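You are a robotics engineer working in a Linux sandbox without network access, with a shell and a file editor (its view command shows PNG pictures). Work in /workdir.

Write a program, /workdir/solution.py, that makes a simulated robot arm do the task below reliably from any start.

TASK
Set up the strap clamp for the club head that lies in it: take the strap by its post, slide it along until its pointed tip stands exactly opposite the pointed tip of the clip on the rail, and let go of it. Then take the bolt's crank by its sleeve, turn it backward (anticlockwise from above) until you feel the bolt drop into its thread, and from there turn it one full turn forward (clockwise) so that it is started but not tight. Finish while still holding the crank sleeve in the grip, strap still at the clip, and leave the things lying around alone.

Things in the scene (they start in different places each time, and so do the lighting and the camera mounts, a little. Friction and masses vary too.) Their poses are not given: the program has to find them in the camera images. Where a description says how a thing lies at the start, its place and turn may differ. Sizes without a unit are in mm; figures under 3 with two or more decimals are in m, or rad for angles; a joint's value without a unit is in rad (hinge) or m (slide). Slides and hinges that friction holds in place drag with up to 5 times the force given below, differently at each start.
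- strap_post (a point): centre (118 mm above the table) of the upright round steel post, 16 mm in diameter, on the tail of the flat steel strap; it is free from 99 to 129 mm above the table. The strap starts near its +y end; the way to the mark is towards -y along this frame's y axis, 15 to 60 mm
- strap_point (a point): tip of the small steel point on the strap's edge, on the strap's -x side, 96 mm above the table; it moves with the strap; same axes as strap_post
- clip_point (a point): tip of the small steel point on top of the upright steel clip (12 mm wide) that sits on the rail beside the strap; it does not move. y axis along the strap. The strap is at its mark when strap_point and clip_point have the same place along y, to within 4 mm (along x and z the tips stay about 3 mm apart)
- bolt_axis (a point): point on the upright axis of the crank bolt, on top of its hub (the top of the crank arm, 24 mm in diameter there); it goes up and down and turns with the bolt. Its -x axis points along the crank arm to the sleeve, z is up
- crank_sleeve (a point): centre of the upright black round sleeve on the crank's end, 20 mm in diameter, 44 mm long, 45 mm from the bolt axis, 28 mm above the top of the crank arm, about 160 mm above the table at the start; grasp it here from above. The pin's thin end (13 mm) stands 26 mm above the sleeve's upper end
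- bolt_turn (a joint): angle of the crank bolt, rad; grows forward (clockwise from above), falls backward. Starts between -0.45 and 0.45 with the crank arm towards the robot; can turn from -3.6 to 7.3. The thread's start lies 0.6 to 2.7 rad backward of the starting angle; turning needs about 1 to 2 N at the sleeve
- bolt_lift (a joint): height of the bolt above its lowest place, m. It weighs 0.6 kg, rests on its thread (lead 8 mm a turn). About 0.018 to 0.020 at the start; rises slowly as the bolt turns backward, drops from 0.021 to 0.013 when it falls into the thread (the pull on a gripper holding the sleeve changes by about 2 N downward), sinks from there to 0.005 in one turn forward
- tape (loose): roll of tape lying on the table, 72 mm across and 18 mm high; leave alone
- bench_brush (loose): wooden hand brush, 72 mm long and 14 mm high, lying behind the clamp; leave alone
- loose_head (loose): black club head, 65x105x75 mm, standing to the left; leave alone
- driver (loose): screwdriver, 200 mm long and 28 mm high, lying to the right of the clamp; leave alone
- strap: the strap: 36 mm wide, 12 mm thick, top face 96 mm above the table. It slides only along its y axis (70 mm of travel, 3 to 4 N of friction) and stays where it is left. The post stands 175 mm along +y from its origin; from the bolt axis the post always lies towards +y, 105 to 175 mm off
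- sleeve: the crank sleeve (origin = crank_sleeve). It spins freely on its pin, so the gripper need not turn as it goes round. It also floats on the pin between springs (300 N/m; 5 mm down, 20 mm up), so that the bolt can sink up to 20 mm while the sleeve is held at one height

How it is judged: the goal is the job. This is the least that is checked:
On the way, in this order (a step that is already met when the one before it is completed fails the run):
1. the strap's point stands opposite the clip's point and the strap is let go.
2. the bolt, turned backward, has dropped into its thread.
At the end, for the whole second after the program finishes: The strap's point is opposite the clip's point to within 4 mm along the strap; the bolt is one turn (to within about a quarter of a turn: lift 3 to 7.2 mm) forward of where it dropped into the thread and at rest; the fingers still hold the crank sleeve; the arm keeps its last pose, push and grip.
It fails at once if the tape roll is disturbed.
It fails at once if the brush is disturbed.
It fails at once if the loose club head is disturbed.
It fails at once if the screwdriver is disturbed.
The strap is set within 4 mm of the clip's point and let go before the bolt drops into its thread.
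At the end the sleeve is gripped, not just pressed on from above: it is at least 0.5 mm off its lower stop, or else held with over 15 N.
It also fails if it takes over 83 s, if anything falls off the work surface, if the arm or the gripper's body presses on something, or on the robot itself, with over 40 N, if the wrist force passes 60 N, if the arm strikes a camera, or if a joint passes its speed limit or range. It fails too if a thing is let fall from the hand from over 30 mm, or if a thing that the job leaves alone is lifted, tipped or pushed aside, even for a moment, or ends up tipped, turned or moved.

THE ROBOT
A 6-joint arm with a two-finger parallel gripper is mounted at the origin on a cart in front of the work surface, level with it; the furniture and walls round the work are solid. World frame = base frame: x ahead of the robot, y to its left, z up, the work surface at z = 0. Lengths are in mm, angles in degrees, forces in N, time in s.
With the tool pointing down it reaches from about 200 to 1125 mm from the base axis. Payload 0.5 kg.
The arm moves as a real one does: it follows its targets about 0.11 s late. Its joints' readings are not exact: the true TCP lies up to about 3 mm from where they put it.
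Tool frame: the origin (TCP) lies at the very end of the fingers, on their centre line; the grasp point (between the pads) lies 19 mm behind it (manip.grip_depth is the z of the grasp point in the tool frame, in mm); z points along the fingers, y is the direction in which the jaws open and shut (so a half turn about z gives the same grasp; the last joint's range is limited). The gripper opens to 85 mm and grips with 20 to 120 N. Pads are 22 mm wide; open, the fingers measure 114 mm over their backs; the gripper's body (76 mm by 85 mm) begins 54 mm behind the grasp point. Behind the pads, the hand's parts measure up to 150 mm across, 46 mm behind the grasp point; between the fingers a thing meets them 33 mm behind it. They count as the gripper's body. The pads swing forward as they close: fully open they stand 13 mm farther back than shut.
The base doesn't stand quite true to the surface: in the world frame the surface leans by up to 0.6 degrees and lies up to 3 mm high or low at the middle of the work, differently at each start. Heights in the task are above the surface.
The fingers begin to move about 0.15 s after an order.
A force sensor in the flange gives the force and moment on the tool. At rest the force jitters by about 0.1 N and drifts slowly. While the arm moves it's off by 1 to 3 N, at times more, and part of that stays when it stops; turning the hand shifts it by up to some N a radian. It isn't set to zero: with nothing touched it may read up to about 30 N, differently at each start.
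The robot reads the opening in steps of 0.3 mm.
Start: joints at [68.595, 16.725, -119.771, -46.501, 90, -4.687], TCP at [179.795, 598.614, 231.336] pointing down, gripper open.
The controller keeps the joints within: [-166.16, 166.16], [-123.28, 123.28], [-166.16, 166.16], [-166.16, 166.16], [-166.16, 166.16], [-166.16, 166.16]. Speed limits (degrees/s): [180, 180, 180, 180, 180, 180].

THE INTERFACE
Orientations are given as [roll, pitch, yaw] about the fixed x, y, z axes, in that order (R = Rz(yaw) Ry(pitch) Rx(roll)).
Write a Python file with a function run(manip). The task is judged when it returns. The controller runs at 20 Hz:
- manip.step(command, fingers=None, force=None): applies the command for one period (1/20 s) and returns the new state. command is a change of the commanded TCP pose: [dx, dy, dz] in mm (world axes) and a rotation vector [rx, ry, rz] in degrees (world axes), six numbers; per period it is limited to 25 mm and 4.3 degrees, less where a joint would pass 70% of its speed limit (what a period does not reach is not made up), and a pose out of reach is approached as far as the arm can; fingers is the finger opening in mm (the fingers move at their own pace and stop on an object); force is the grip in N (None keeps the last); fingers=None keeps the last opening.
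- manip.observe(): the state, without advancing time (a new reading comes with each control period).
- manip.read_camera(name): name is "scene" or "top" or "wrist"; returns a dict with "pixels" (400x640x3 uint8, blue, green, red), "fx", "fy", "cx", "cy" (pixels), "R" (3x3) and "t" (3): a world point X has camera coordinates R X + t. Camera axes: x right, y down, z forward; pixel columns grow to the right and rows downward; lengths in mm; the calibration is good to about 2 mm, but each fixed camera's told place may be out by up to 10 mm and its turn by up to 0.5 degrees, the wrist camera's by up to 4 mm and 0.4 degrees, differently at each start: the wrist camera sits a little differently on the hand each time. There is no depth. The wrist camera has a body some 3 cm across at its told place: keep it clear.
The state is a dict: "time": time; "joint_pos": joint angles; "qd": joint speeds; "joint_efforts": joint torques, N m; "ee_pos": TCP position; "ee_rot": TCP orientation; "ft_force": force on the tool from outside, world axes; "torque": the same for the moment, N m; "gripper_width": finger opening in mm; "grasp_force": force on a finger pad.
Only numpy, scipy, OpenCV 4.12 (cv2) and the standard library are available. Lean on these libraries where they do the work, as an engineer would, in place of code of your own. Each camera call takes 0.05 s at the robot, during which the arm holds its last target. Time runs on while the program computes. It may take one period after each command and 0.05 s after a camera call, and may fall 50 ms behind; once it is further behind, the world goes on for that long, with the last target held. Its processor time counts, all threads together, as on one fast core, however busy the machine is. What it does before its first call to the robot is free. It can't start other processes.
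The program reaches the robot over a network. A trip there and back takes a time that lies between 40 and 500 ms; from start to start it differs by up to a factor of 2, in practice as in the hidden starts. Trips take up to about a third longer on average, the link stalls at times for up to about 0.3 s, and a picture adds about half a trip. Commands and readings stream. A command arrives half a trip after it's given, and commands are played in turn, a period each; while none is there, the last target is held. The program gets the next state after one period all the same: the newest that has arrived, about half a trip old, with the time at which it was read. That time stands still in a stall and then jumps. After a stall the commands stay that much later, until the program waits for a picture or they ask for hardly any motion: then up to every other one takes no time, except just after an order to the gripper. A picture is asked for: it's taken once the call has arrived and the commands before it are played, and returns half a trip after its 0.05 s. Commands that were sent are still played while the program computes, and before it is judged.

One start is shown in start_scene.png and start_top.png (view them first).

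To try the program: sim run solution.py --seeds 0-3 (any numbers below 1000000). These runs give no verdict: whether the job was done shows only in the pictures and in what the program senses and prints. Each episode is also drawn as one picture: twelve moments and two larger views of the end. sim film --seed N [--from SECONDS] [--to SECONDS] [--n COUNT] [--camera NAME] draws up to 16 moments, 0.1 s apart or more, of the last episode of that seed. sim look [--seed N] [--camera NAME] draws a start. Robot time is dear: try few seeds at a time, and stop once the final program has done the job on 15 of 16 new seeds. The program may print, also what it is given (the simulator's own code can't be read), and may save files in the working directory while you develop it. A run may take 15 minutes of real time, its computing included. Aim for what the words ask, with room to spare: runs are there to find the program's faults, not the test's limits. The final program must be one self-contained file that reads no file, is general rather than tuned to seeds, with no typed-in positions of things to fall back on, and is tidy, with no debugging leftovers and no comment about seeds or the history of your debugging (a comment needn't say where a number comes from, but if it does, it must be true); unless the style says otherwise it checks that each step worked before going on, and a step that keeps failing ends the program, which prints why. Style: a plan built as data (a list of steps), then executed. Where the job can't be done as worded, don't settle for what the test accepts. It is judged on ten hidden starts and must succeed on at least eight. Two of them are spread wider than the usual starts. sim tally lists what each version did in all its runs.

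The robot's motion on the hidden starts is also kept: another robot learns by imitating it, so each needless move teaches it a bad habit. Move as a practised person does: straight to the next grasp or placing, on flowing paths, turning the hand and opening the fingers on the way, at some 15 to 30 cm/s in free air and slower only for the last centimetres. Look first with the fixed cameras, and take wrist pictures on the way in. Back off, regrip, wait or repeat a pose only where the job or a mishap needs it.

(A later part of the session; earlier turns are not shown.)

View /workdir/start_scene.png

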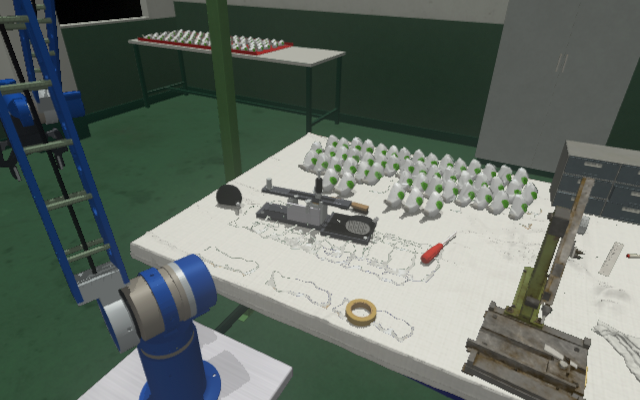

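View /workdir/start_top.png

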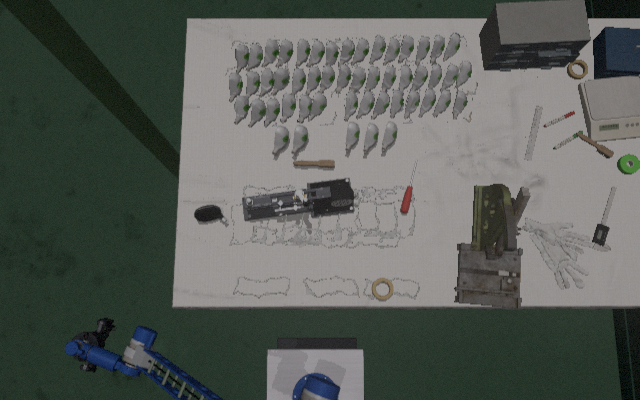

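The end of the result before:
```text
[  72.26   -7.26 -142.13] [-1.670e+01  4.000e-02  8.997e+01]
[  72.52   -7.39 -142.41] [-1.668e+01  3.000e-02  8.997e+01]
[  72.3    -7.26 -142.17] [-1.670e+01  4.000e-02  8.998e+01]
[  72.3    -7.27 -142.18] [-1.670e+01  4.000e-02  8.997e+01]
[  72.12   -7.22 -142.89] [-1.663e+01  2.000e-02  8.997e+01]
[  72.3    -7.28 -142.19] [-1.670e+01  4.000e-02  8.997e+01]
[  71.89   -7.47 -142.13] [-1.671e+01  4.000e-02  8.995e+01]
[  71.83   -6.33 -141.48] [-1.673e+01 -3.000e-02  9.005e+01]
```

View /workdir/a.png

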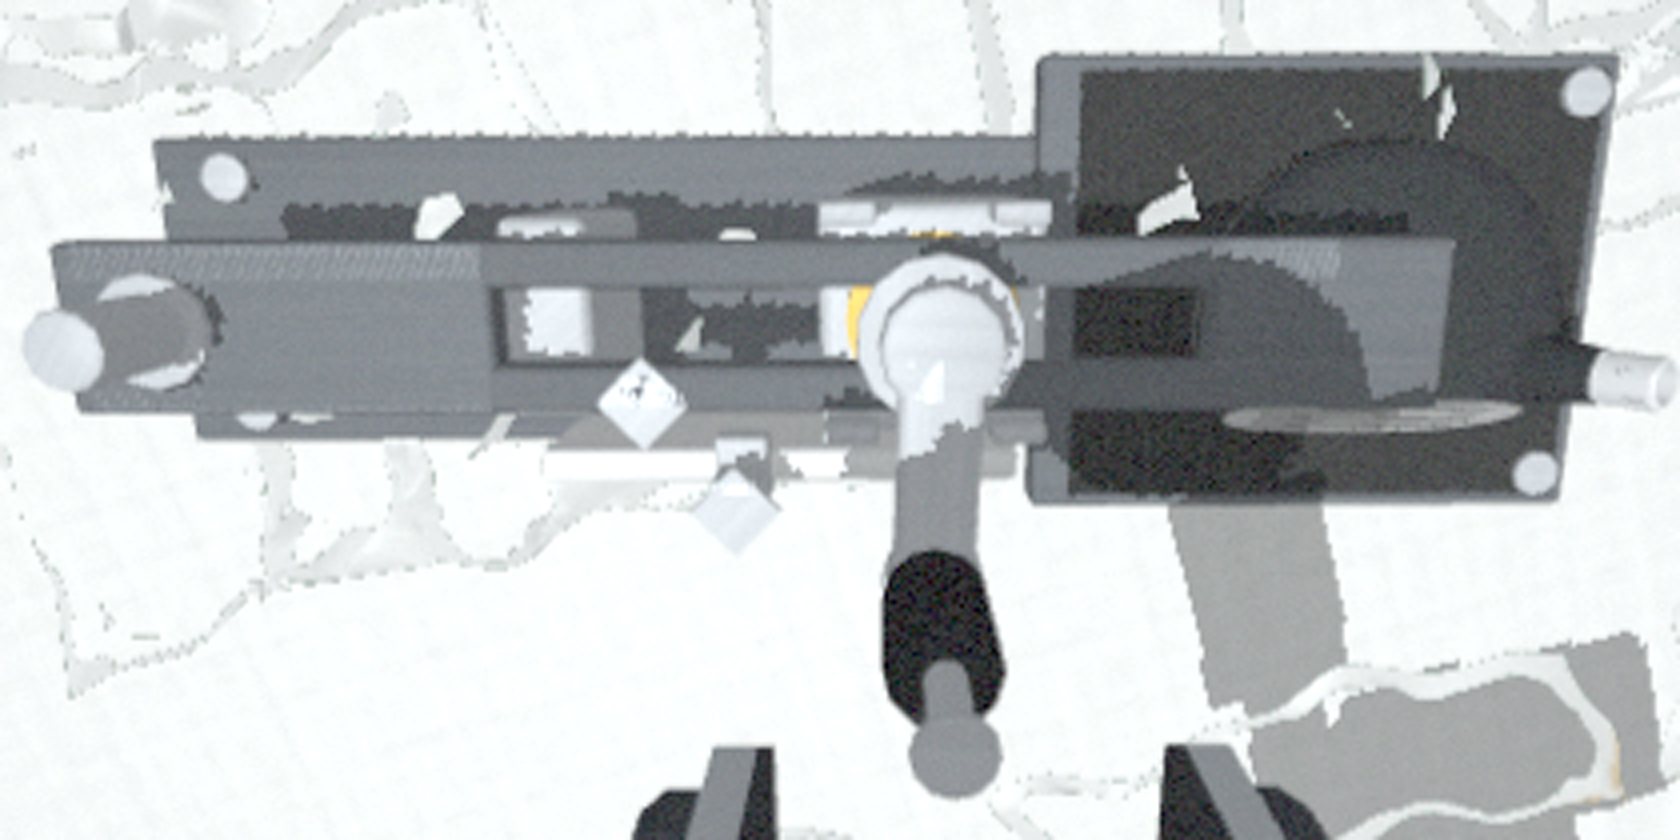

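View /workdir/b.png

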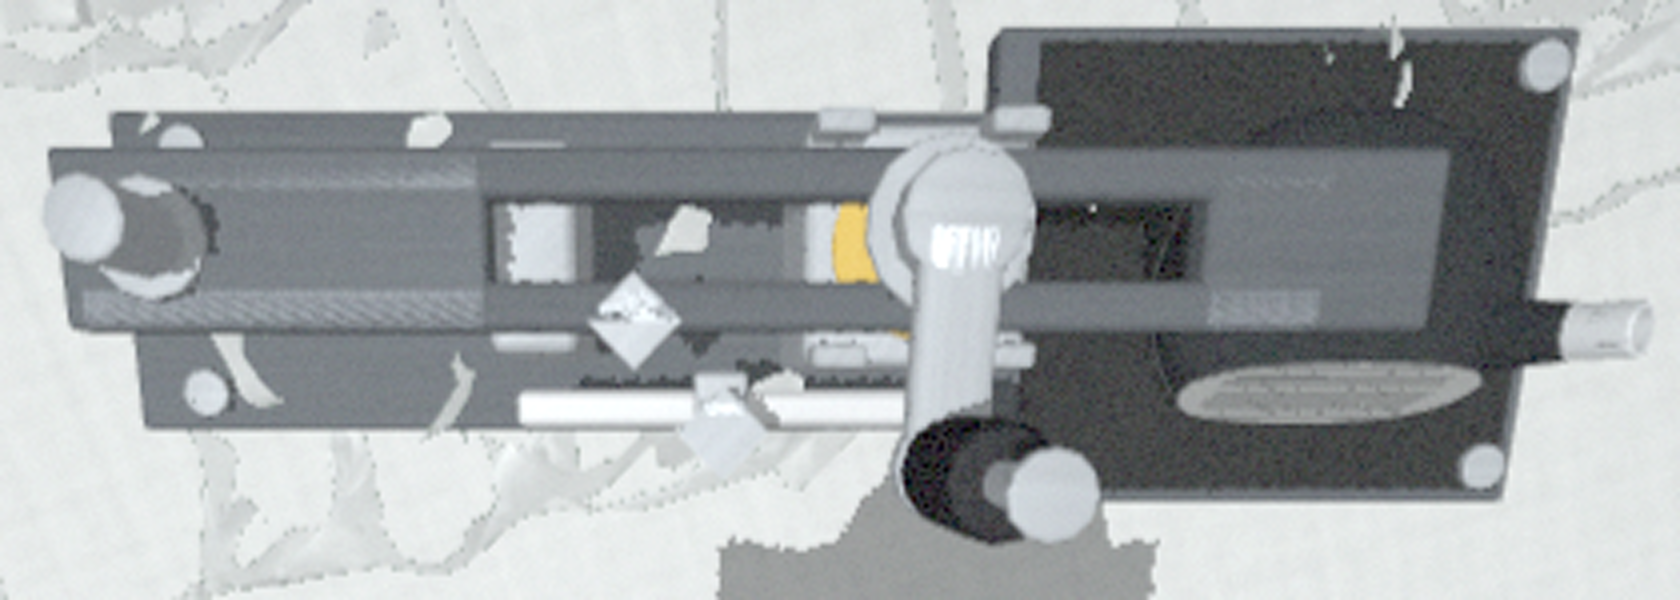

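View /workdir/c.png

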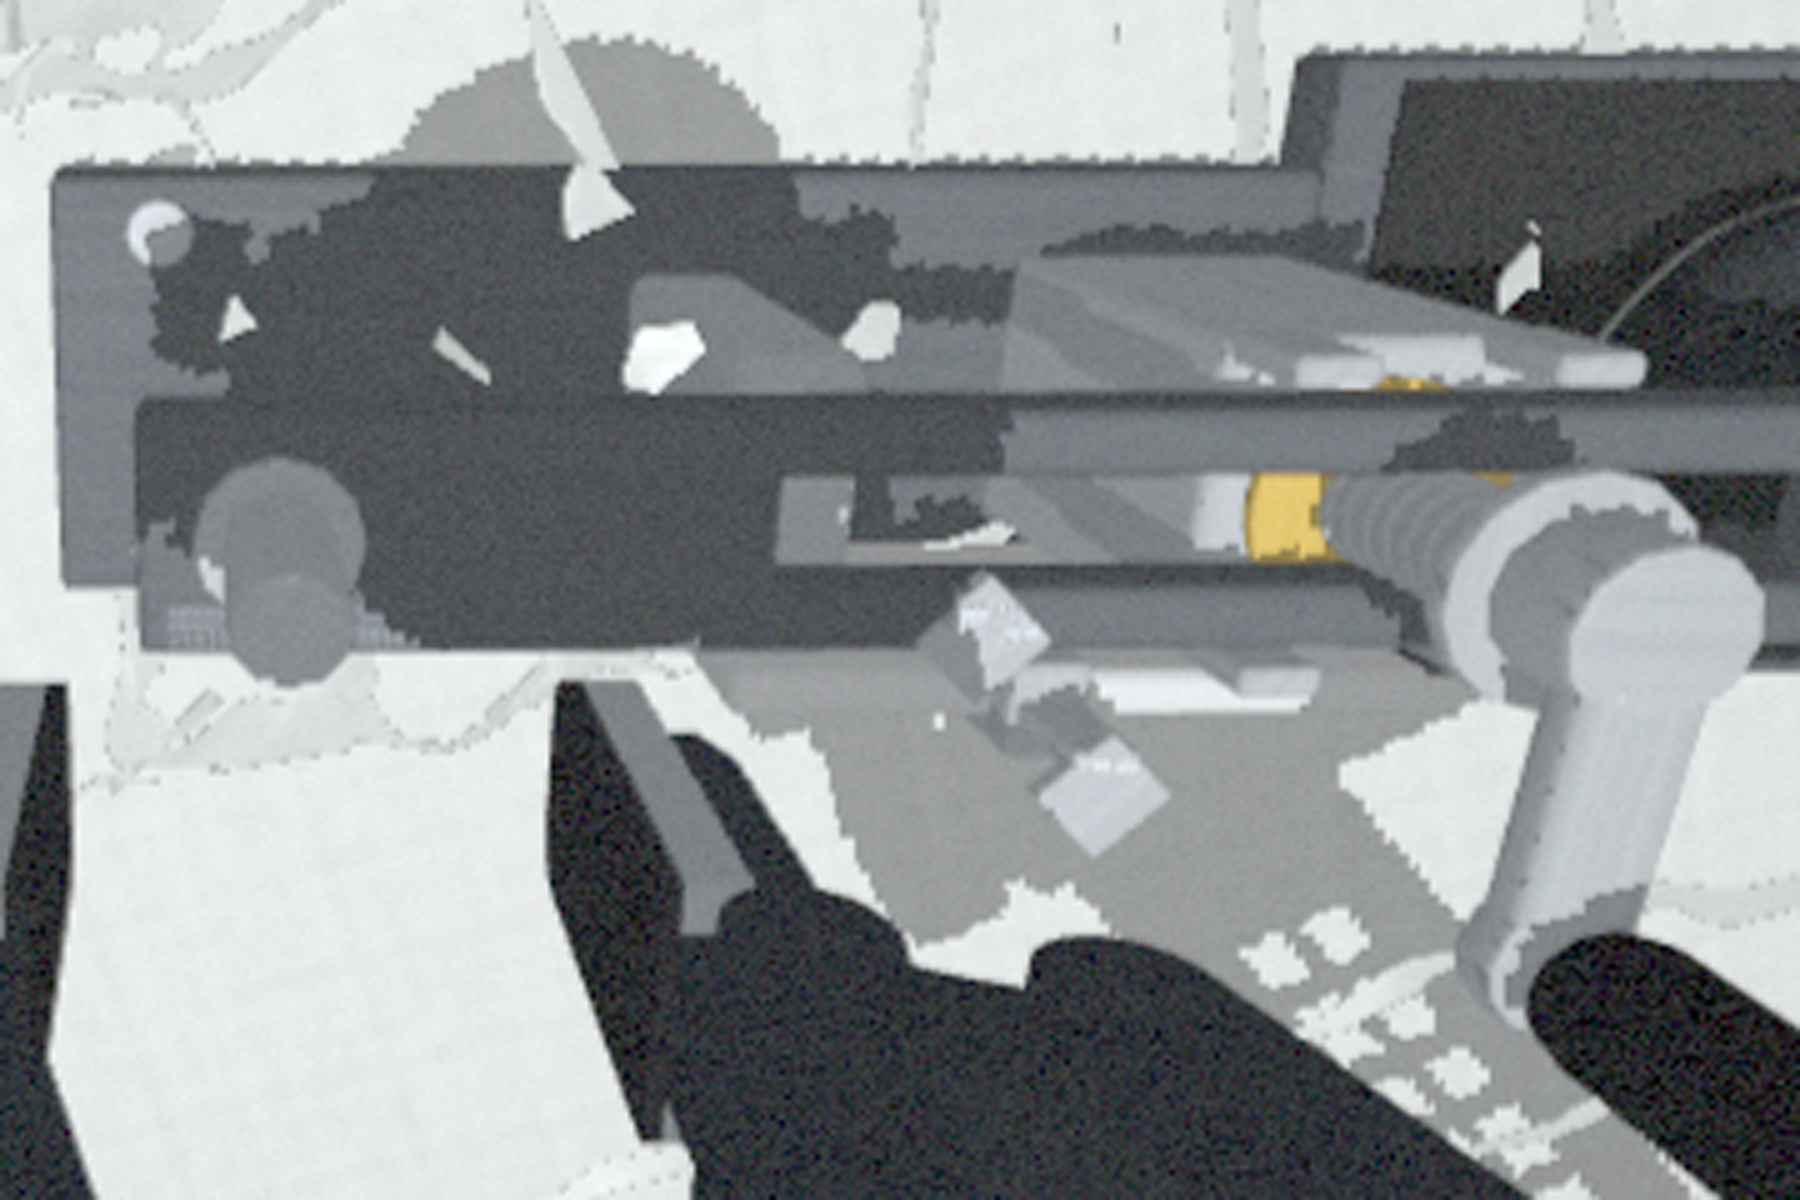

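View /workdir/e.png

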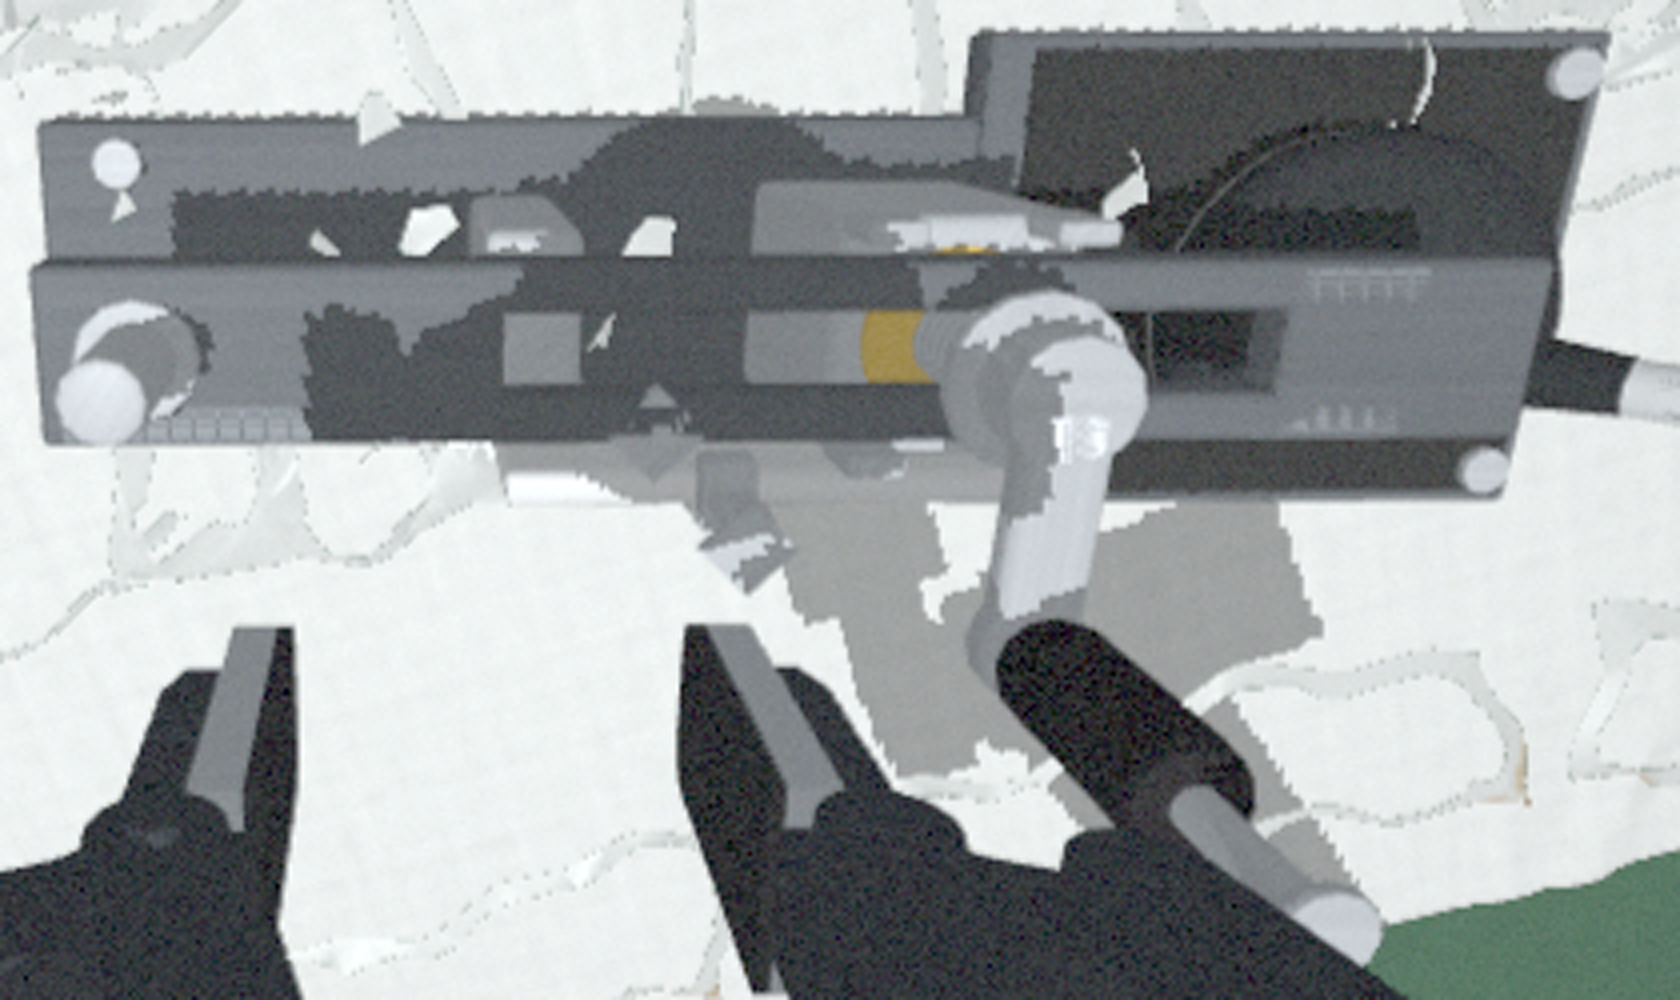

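```bash
cd /workdir; cat > t2.py <<'E'
import numpy as np,pickle
from scipy.optimize import least_squares
np.set_printoptions(precision=1,suppress=True)
V,L=pickle.load(open('d/survey.pkl','rb'))
M=dict(a=(4,100,60,4),b=(5,150,0,4),c=(1,280,110,5),e=(2,220,90,4))
F=dict(post=dict(a=(63,350),b=(82,217),c=(291,631),e=(101,403)),hub=dict(a=(944,345),b=(973,206),c=(1667,625),e=(1080,398)),
pin=dict(a=(955,755),b=(1053,494),e=(1335,932)),sd=dict(a=(643,403),b=(634,320),c=(984,640),e=(655,435)),sdm=dict(a=(644,450),b=(634,370),e=(654,482)),
sdp=dict(a=(641,357),b=(633,270),c=(985,572),e=(656,384)),cdm=dict(a=(737,556),b=(720,482),c=(1094,857),e=(749,594)),cdy=dict(a=(782,512),b=(767,432),c=(1171,795),e=(796,548)),
bpp=dict(a=(155,142),b=(111,113),c=(52,178),e=(39,126)),bmp=dict(a=(198,438),b=(146,428),c=(64,587)),
ppm=dict(a=(1618,57),b=(1579,30),e=(1609,35)),pmm=dict(a=(1558,501),b=(1502,499),e=(1503,497)),ppp=dict(a=(1043,59),b=(1003,30),c=(1342,58),e=(992,35)),
spp=dict(a=(52,247),b=(49,149),c=(136,410),e=(31,270)),smp=dict(a=(79,411),b=(72,328),c=(141,650),e=(46,443)),spm=dict(a=(1454,241),b=(1449,151),e=(1552,262)),smm=dict(a=(1436,403),b=(1425,326),e=(1513,437)),
s1=dict(a=(224,177),b=(181,143),c=(160,233),e=(116,164)),s2=dict(b=(207,393),a=(257,410)),s3=dict(a=(1586,92),b=(1545,66),e=(1578,74)),s4=dict(a=(1535,473),b=(1483,466),e=(1485,470)),
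slpp=dict(a=(487,287),b=(485,201),c=(781,477),e=(504,313)),slmp=dict(a=(493,366),b=(489,283),c=(775,565),e=(503,384)),slpm=dict(a=(1203,286),b=(1210,201),e=(1287,309)),
r1=dict(a=(545,452),b=(519,393),e=(508,475)),r2=dict(a=(547,480),b=(521,423),e=(510,503)),clipfoot=dict(a=(716,439),b=(696,374),e=(698,455)))
def pr(c,X):p=c['R']@X+c['t'];return np.array([c['fx']*p[0]/p[2]+c['cx'],c['fy']*p[1]/p[2]+c['cy']])
P={};E={}
for n,f in F.items():
    r=least_squares(lambda X:np.concatenate([pr(V[M[k][0]][0],X)-(np.array(M[k][1:3])+(np.array(u)+.5)/M[k][3]-.5) for k,u in f.items()]),[550,50,90]);P[n]=r.x;E[n]=r.fun
d=P['spp']+P['smp']-P['spm']-P['smm'];a=np.arctan2(-d[0],d[1]);print(np.degrees(a),P['hub'])
R=np.array([[np.cos(a),-np.sin(a),0],[np.sin(a),np.cos(a),0],[0,0,1]])
for n in P:print(n,R.T@(P[n]-P['hub']*[1,1,0]),E[n])
# finger tip corners in tool frame
c,s=V[2]
from scipy.spatial.transform import Rotation as Ro
Rt=Ro.from_euler('xyz',s['ee_rot'],degrees=True).as_matrix();o=Rt.T@(-c['R'].T@c['t']-s['ee_pos'])
for u in[(234,628),(293,627),(686,625),(750,625)]:
    u=np.array([220,90])+(np.array(u)+.5)/4-.5;d=Rt.T@c['R'].T@[(u[0]-c['cx'])/c['fx'],(u[1]-c['cy'])/c['fy'],1];print(o+d*(-2.5-o[2])/d[2])
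E
python3 t2.py
```

View /workdir/pics/film_2_0.png

```text
-16.435996092126906 [533.7  16.9 134. ]
post [ -1.4 162.3 132. ] [ 0.6 -0.9  0.9 -0.9 -0.9  1.4 -0.4  0. ]
hub [  0.   0. 134.] [ 0.9 -1.4  0.  -0.5 -0.5  1.7 -0.3 -0.2]
pin [-45.2   1.3 211.3] [ 0.4 -0.9  1.5 -1.1 -1.7  1.7]
sd [-17.5  62.8  98.7] [ 0.3 -0.8  0.7 -0.9 -1.   1.3  0.1  0.1]
sdm [-27.9  63.1  98.5] [ 0.3 -0.5  0.5 -0.5 -0.8  0.9]
sdp [-7.8 63.  97. ] [ 0.3 -1.1  0.7 -0.6 -0.7  1.1 -0.1  0.2]
cdm [-50.4  43.7 101.7] [ 0.3 -0.9  1.6 -1.3 -0.8  1.1 -0.9  0.8]
cdy [-40.4  34.1 101.4] [-0.2 -1.1  1.1 -0.7 -1.1  1.1  0.3  0.5]
bpp [ 36.3 200.6  18.7] [ 0.4 -0.8  0.5 -0.4 -0.5  1.2 -0.3 -0.2]
bmp [-41.8 200.8  19.4] [ 0.5 -0.5  0.3 -0.6 -0.7  1. ]
ppm [  56.2 -176.    15.4] [ 0.1 -0.3  0.2 -0.2 -0.3  0.5]
pmm [ -61.1 -176.7   16.8] [ 0.1 -0.4  0.7 -0.5 -0.7  0.8]
ppp [ 56.8 -29.   14.2] [ 0.4 -1.1  0.4 -0.6 -0.6  1.4 -0.1  0.1]
spp [ 15.4 182.3  97.4] [ 0.8 -1.5  0.8 -0.6 -1.   2.3 -0.4 -0.6]
smp [-19.1 182.   98.6] [ 1.  -0.8  0.4 -1.  -0.8  1.3 -0.4  0.2]
spm [  15.2 -106.    95.4] [-0.2 -0.4  0.9 -0.3 -0.6  0.6]
smm [ -18.9 -105.8   96.6] [-0.2  0.1  0.8 -0.4 -0.5  0.2]
s1 [ 27.9 181.   25.4] [ 0.1 -1.   0.5 -0.  -0.4  1.  -0.2 -0.1]
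s2 [-33.3 181.   25.9] [ 0.1  0.1 -0.1 -0.1]
s3 [  47.3 -166.8   19.8] [-0.1 -0.1  0.7 -0.5 -0.6  0.5]
s4 [ -52.1 -167.3   20.4] [ 0.1 -0.4  0.3 -0.3 -0.4  0.6]
slpp [ 6.4 93.3 97.6] [ 1.1 -0.4  0.8 -1.6 -0.8  1.4 -0.9  0.3]
slmp [-8.7 93.1 96. ] [ 2.1 -2.4  1.2 -2.6 -2.   3.2 -0.8  1.1]
slpm [  6.2 -55.5  97.9] [ 1.5 -0.1 -0.5 -1.3 -0.9  1.4]
r1 [-32.9  90.3  78.4] [-0.1 -0.4  0.7 -0.1 -0.5  0.5]
r2 [-39.4  90.   78.9] [ 0.1 -0.4  0.7 -0.4 -0.7  0.8]
clipfoot [-28.9  50.2  79.4] [ 0.4 -1.3  0.1 -0.  -0.4  1.2]
[  5.4 -28.2  -2.5]
[  5.5 -21.3  -2.5]
[ 5.7 24.4 -2.5]
[ 5.7 31.9 -2.5]
```

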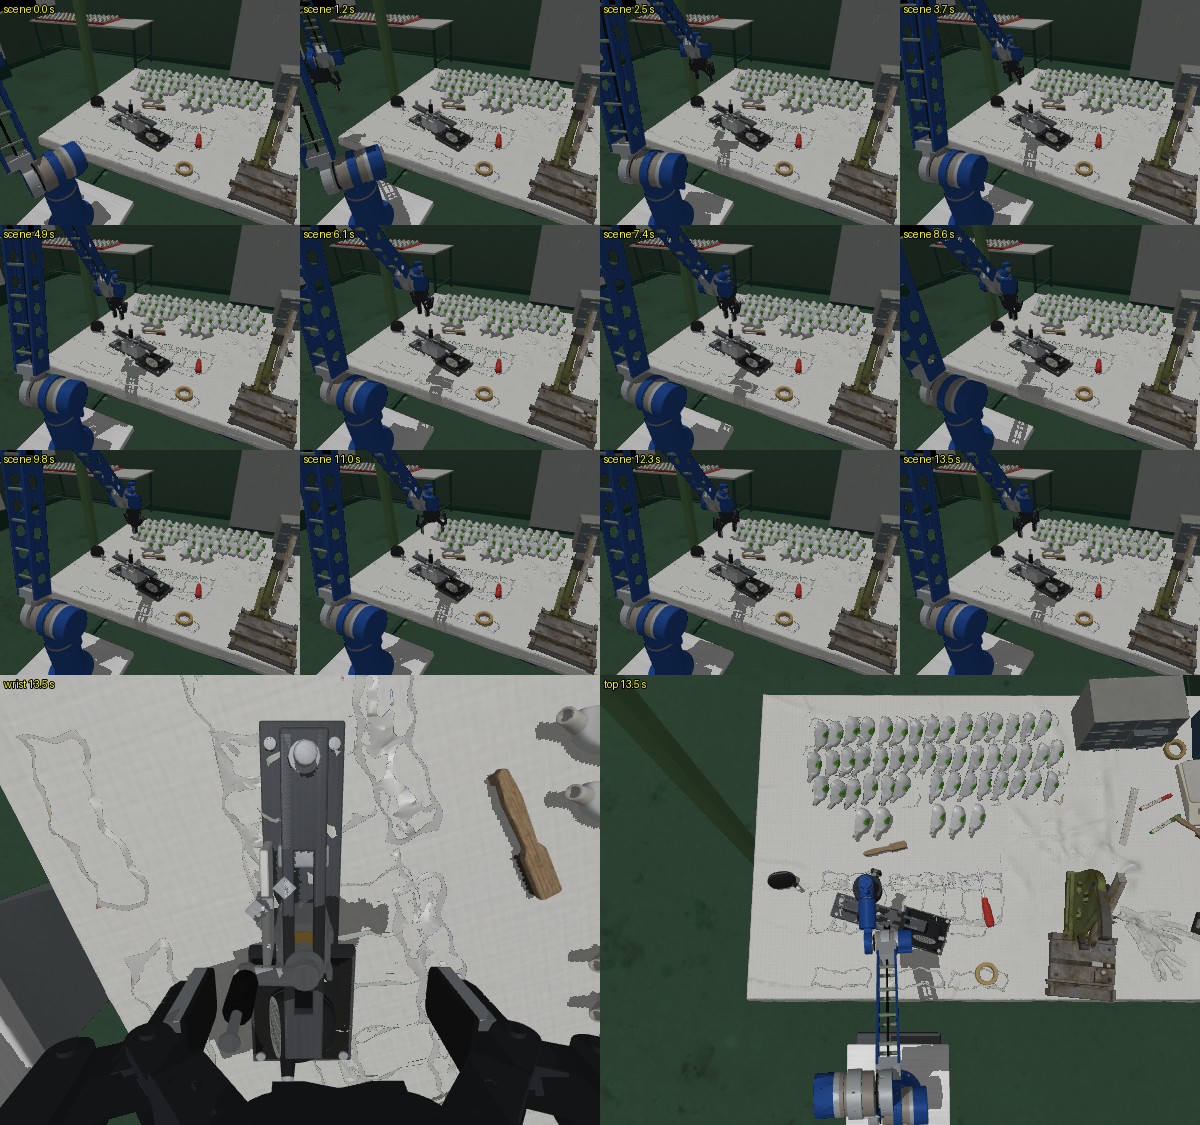

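```bash
cd /workdir; cat > cal.py <<'E'
import numpy as np,pickle,cv2,sys
from scipy.optimize import least_squares
from scipy.ndimage import map_coordinates
from scipy.spatial.transform import Rotation as Ro
V,L=pickle.load(open('d/survey.pkl','rb'))
P=dict(x=532.5,y=17.3,z=1,yaw=-16.44,rx=0,ry=0,tx=0,ty=0,tz=0,ax=0,ay=0,az=0,f=0,k=0,cx=0,cy=0,s=162,c=43.7,th=-1.6,hz=132,
bw=40,by=201,bz=18,pw=60,py0=-177,py1=-30,pz=14,st=20,sn=-269,sl0=-69,sl1=-219,slw=8,dx=-16.3,dy=-99.5,dr=10,dz=96.5,cxx=-39,cz=99,cr=10,r0=-31.5,r1=-38,ry1=90,rz=76,sx=31,sy=181,sz=23,sr=6,qx=50,qy=-167,qz=18,wr=17,wz=112,pr=6.5,pinz=76,postz=129,sw=18)
K=list(P);x0=np.array([P[k] for k in K],float)
sig=np.array([dict(x=50,y=50,yaw=10,rx=.4,ry=.4,ax=.3,ay=.3,az=.3).get(k,4) for k in K])
def edges(p,eye):
    g=type('g',(),p);E=[]
    def ln(a,b,n):u=np.linspace(.08,.92,n)[:,None];a=np.array(a,float);b=np.array(b,float);E.append((a+u*(b-a),np.tile((b-a)/np.linalg.norm(b-a),(n,1))))
    def ci(x,y,z,r,n=16):a=np.arange(n)*2*np.pi/n;E.append((np.c_[x+r*np.cos(a),y+r*np.sin(a),np.full(n,z)],np.c_[-np.sin(a),np.cos(a),0*a]))
    for sg in(1,-1):
        z=0 if sg*eye[0]>40 else g.bz;ln((sg*g.bw,0,z),(sg*g.bw,g.by,z),30)
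        z=0 if sg*eye[0]>60 else g.pz;ln((sg*g.pw,g.py0,z),(sg*g.pw,g.py1,z),30)
        z=84 if sg*eye[0]>18 else 96;ln((sg*g.sw,g.s+g.st,z),(sg*g.sw,g.s+g.sn,z),40)
        ci(sg*g.sx,g.sy,g.sz,g.sr,12);ci(sg*g.qx,g.qy,g.qz,g.sr,12)
        for s2 in(1,-1):
            ln((g.dx+sg*g.dr,g.s+g.dy,g.dz),(g.dx,g.s+g.dy+s2*g.dr,g.dz),6);ln((g.cxx+sg*g.cr,g.c,g.cz),(g.cxx,g.c+s2*g.cr,g.cz),6)
    ln((-g.bw,g.by,g.bz),(g.bw,g.by,g.bz),15);ln((-g.pw,g.py0,g.pz),(g.pw,g.py0,g.pz),20);ln((42,g.py1,0),(58,g.py1,0),6)
    ln((-18,g.s+g.st,96),(18,g.s+g.st,96),10);ln((-18,g.s+g.sn,96),(18,g.s+g.sn,96),10);ln((-7,g.s+g.sl0,96),(7,g.s+g.sl0,96),6)
    ln((g.r0,55,g.rz),(g.r0,g.ry1,g.rz),8);ln((g.r1,55,g.rz),(g.r1,g.ry1,g.rz),8);ln((g.r0,g.ry1,g.rz),(g.r1,g.ry1,g.rz),3)
    ci(0,g.s,g.postz,8);ci(0,0,g.hz,12,24);ci(0,0,g.wz,g.wr,24);t=np.radians(g.th);ci(-45*np.cos(t),-45*np.sin(t),g.hz+g.pinz,g.pr)
    return np.vstack([e[0] for e in E]),np.vstack([e[1] for e in E])
def proj(p,c,X):
    g=type('g',(),p);W=Ro.from_euler('xyz',[g.rx,g.ry,g.yaw],degrees=True).apply(X)+[g.x,g.y,g.z]
    C=Ro.from_rotvec([g.ax,g.ay,g.az],degrees=True).apply(W@c['R'].T+c['t'])+[g.tx,g.ty,g.tz];u=C[:,:2]/C[:,2:];u=u*(1+g.f/100+g.k/100*(u**2).sum(1,keepdims=True))
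    return u*c['fx']+[c['cx']+g.cx,c['cy']+g.cy]
eyes=[Ro.from_euler('z',16.44,degrees=True).apply(-c['R'].T@c['t']-[532.5,17.3,0]) for c,s in V]
G=[cv2.GaussianBlur(c['pixels'].mean(2),(0,0),.6) for c,s in V]
for k in sys.argv[1:]:sig[K.index(k)]=1e-4
x=x0.copy()
for w in(4,3,2,1.5,1.5):
    p=dict(zip(K,x));M=[]
    for (c,s),e,g in zip(V,eyes,G):
        X,T=edges(p,e);u=proj(p,c,X);t=proj(p,c,X+T*.1)-u;n=t[:,::-1]*[1,-1]/np.linalg.norm(t,axis=1)[:,None]
        o=np.arange(-w,w+.01,.1);q=u[:,None]+o[None,:,None]*n[:,None];S=lambda q:map_coordinates(g,[q[...,1],q[...,0]],order=3,mode='nearest')
        d=abs(S(q+.5*n[:,None])-S(q-.5*n[:,None]));i=d.argmax(1);ok=(d.max(1)>6)&(i>0)&(i<len(o)-1)&(u[:,0]<636)&(u[:,1]>3);M.append((q[np.arange(len(i)),i],n,ok))
    def res(x):
        p=dict(zip(K,x));r=np.concatenate([((proj(p,c,edges(p,e)[0])-m)*n).sum(1)[ok] for (c,s),e,(m,n,ok) in zip(V,eyes,M)])/.4
        return np.r_[np.sign(r)*np.sqrt(np.log1p(r*r)),(x-x0)/sig*2]
    r=least_squares(res,x,max_nfev=12,x_scale='jac');x=r.x;print(r.cost,len(r.fun),np.median(abs(r.fun))*.4)
p=dict(zip(K,x));print({k:round(float(v),2) for k,v in p.items()})
I=[]
for (c,s),e in zip(V,eyes):
    im=cv2.resize(c['pixels'],None,fx=3,fy=3,interpolation=cv2.INTER_CUBIC)
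    for u in proj(p,c,edges(p,e)[0]):cv2.circle(im,tuple(np.int32(np.round(u*3+1))),2,(0,0,255),-1)
    I.append(im)
cv2.imwrite('z.png',np.vstack([I[4][200:800],I[1][330:900],I[5][:450]]))
c,s=V[2];Rt=Ro.from_euler('xyz',s['ee_rot'],degrees=True).as_matrix();A=Ro.from_rotvec([p['ax'],p['ay'],p['az']],degrees=True).as_matrix();R=A@c['R'];t=A@c['t']+[p['tx'],p['ty'],p['tz']];o=Rt.T@(-R.T@t-s['ee_pos'])
for u in[(234,628),(293,627),(686,625),(750,625)]:
    u=np.array([220,90])+(np.array(u)+.5)/4-.5;u=(u-[c['cx']+p['cx'],c['cy']+p['cy']])/c['fx']/(1+p['f']/100);d=Rt.T@R.T@[*u,1];print(o+d*(-2.5-o[2])/d[2])
E
python3 cal.py f k cx cy; python3 cal.py k;python3 cal.py
```

View /workdir/z.png

```text
1916.8936728238991 3015 0.29721761989089973
1450.000881308854 3005 0.2541776510168773
1072.1630922258266 2878 0.21872524374295962
831.08630901167 2769 0.19835590998172448
821.6421812271874 2762 0.19328150730128094
{'x': 534.45, 'y': 18.81, 'z': 1.75, 'yaw': -16.76, 'rx': 0.13, 'ry': 0.26, 'tx': 1.84, 'ty': 1.59, 'tz': 0.1, 'ax': -0.29, 'ay': -0.16, 'az': -0.48, 'f': 0.0, 'k': 0.0, 'cx': -0.0, 'cy': -0.0, 's': 161.8, 'c': 43.01, 'th': -1.52, 'hz': 132.15, 'bw': 39.9, 'by': 199.86, 'bz': 15.53, 'pw': 59.89, 'py0': -179.64, 'py1': -30.3, 'pz': 13.33, 'st': 19.64, 'sn': -268.17, 'sl0': -69.54, 'sl1': -219.0, 'slw': 8.0, 'dx': -15.94, 'dy': -99.87, 'dr': 10.01, 'dz': 96.43, 'cxx': -38.85, 'cz': 99.3, 'cr': 9.95, 'r0': -30.48, 'r1': -36.85, 'ry1': 89.02, 'rz': 74.82, 'sx': 30.0, 'sy': 179.92, 'sz': 21.06, 'sr': 5.72, 'qx': 49.81, 'qy': -168.95, 'qz': 19.35, 'wr': 16.12, 'wz': 119.04, 'pr': 6.18, 'pinz': 76.52, 'postz': 127.9, 'sw': 17.38}
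[  8.15028757 -29.68669965  -2.5       ]
[  8.21209591 -22.85263337  -2.5       ]
[ 8.03377543 22.71479865 -2.5       ]
[ 7.96339008 30.15011468 -2.5       ]
1915.9812786793511 3015 0.29111533366496845
1445.193117920561 3007 0.2512248527571798
1069.5950991623474 2880 0.219635583228162
820.0390374553225 2764 0.1973498385176926
809.1518123514884 2759 0.19250331633856238
{'x': 534.58, 'y': 19.1, 'z': 1.29, 'yaw': -16.76, 'rx': 0.23, 'ry': 0.28, 'tx': 2.49, 'ty': 1.77, 'tz': 0.7, 'ax': -0.3, 'ay': -0.06, 'az': -0.47, 'f': 0.29, 'k': 0.0, 'cx': -1.23, 'cy': -0.12, 's': 161.91, 'c': 42.93, 'th': -1.91, 'hz': 132.11, 'bw': 39.91, 'by': 199.56, 'bz': 15.46, 'pw': 59.9, 'py0': -179.95, 'py1': -30.6, 'pz': 13.34, 'st': 19.52, 'sn': -268.39, 'sl0': -69.63, 'sl1': -219.0, 'slw': 8.0, 'dx': -15.95, 'dy': -100.01, 'dr': 10.01, 'dz': 96.42, 'cxx': -38.91, 'cz': 99.16, 'cr': 9.96, 'r0': -30.57, 'r1': -36.95, 'ry1': 88.86, 'rz': 74.6, 'sx': 30.0, 'sy': 179.66, 'sz': 20.91, 'sr': 5.73, 'qx': 49.81, 'qy': -169.24, 'qz': 19.29, 'wr': 16.13, 'wz': 119.03, 'pr': 6.21, 'pinz': 76.72, 'postz': 128.01, 'sw': 17.39}
[  8.29800143 -30.04954924  -2.5       ]
[  8.36346313 -23.20764229  -2.5       ]
[ 8.20912924 22.3827299  -2.5       ]
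[ 8.14267232 29.81687961 -2.5       ]
1914.768410082151 3015 0.2906741104459378
1438.7666432711605 3009 0.2510505621699032
1055.151774206169 2876 0.215122289557221
830.362276598693 2776 0.19759710298917424
802.5534483923457 2757 0.19621282398983952
{'x': 534.56, 'y': 19.07, 'z': 1.11, 'yaw': -16.75, 'rx': 0.22, 'ry': 0.29, 'tx': 2.48, 'ty': 1.79, 'tz': 0.87, 'ax': -0.33, 'ay': -0.13, 'az': -0.46, 'f': 0.33, 'k': 0.23, 'cx': -0.81, 'cy': -0.25, 's': 161.95, 'c': 42.96, 'th': -1.89, 'hz': 132.17, 'bw': 39.93, 'by': 199.64, 'bz': 15.31, 'pw': 59.9, 'py0': -179.93, 'py1': -30.61, 'pz': 13.33, 'st': 19.52, 'sn': -268.46, 'sl0': -69.77, 'sl1': -219.0, 'slw': 8.0, 'dx': -15.93, 'dy': -100.02, 'dr': 10.01, 'dz': 96.62, 'cxx': -38.9, 'cz': 99.3, 'cr': 9.95, 'r0': -30.57, 'r1': -36.91, 'ry1': 88.9, 'rz': 74.72, 'sx': 30.0, 'sy': 179.74, 'sz': 20.78, 'sr': 5.73, 'qx': 49.82, 'qy': -169.28, 'qz': 19.1, 'wr': 16.13, 'wz': 119.13, 'pr': 6.24, 'pinz': 76.69, 'postz': 127.94, 'sw': 17.41}
[  8.31282742 -30.06090535  -2.5       ]
[  8.37754983 -23.21730481  -2.5       ]
[ 8.21806107 22.40387379 -2.5       ]
[ 8.15072104 29.84625084 -2.5       ]
```

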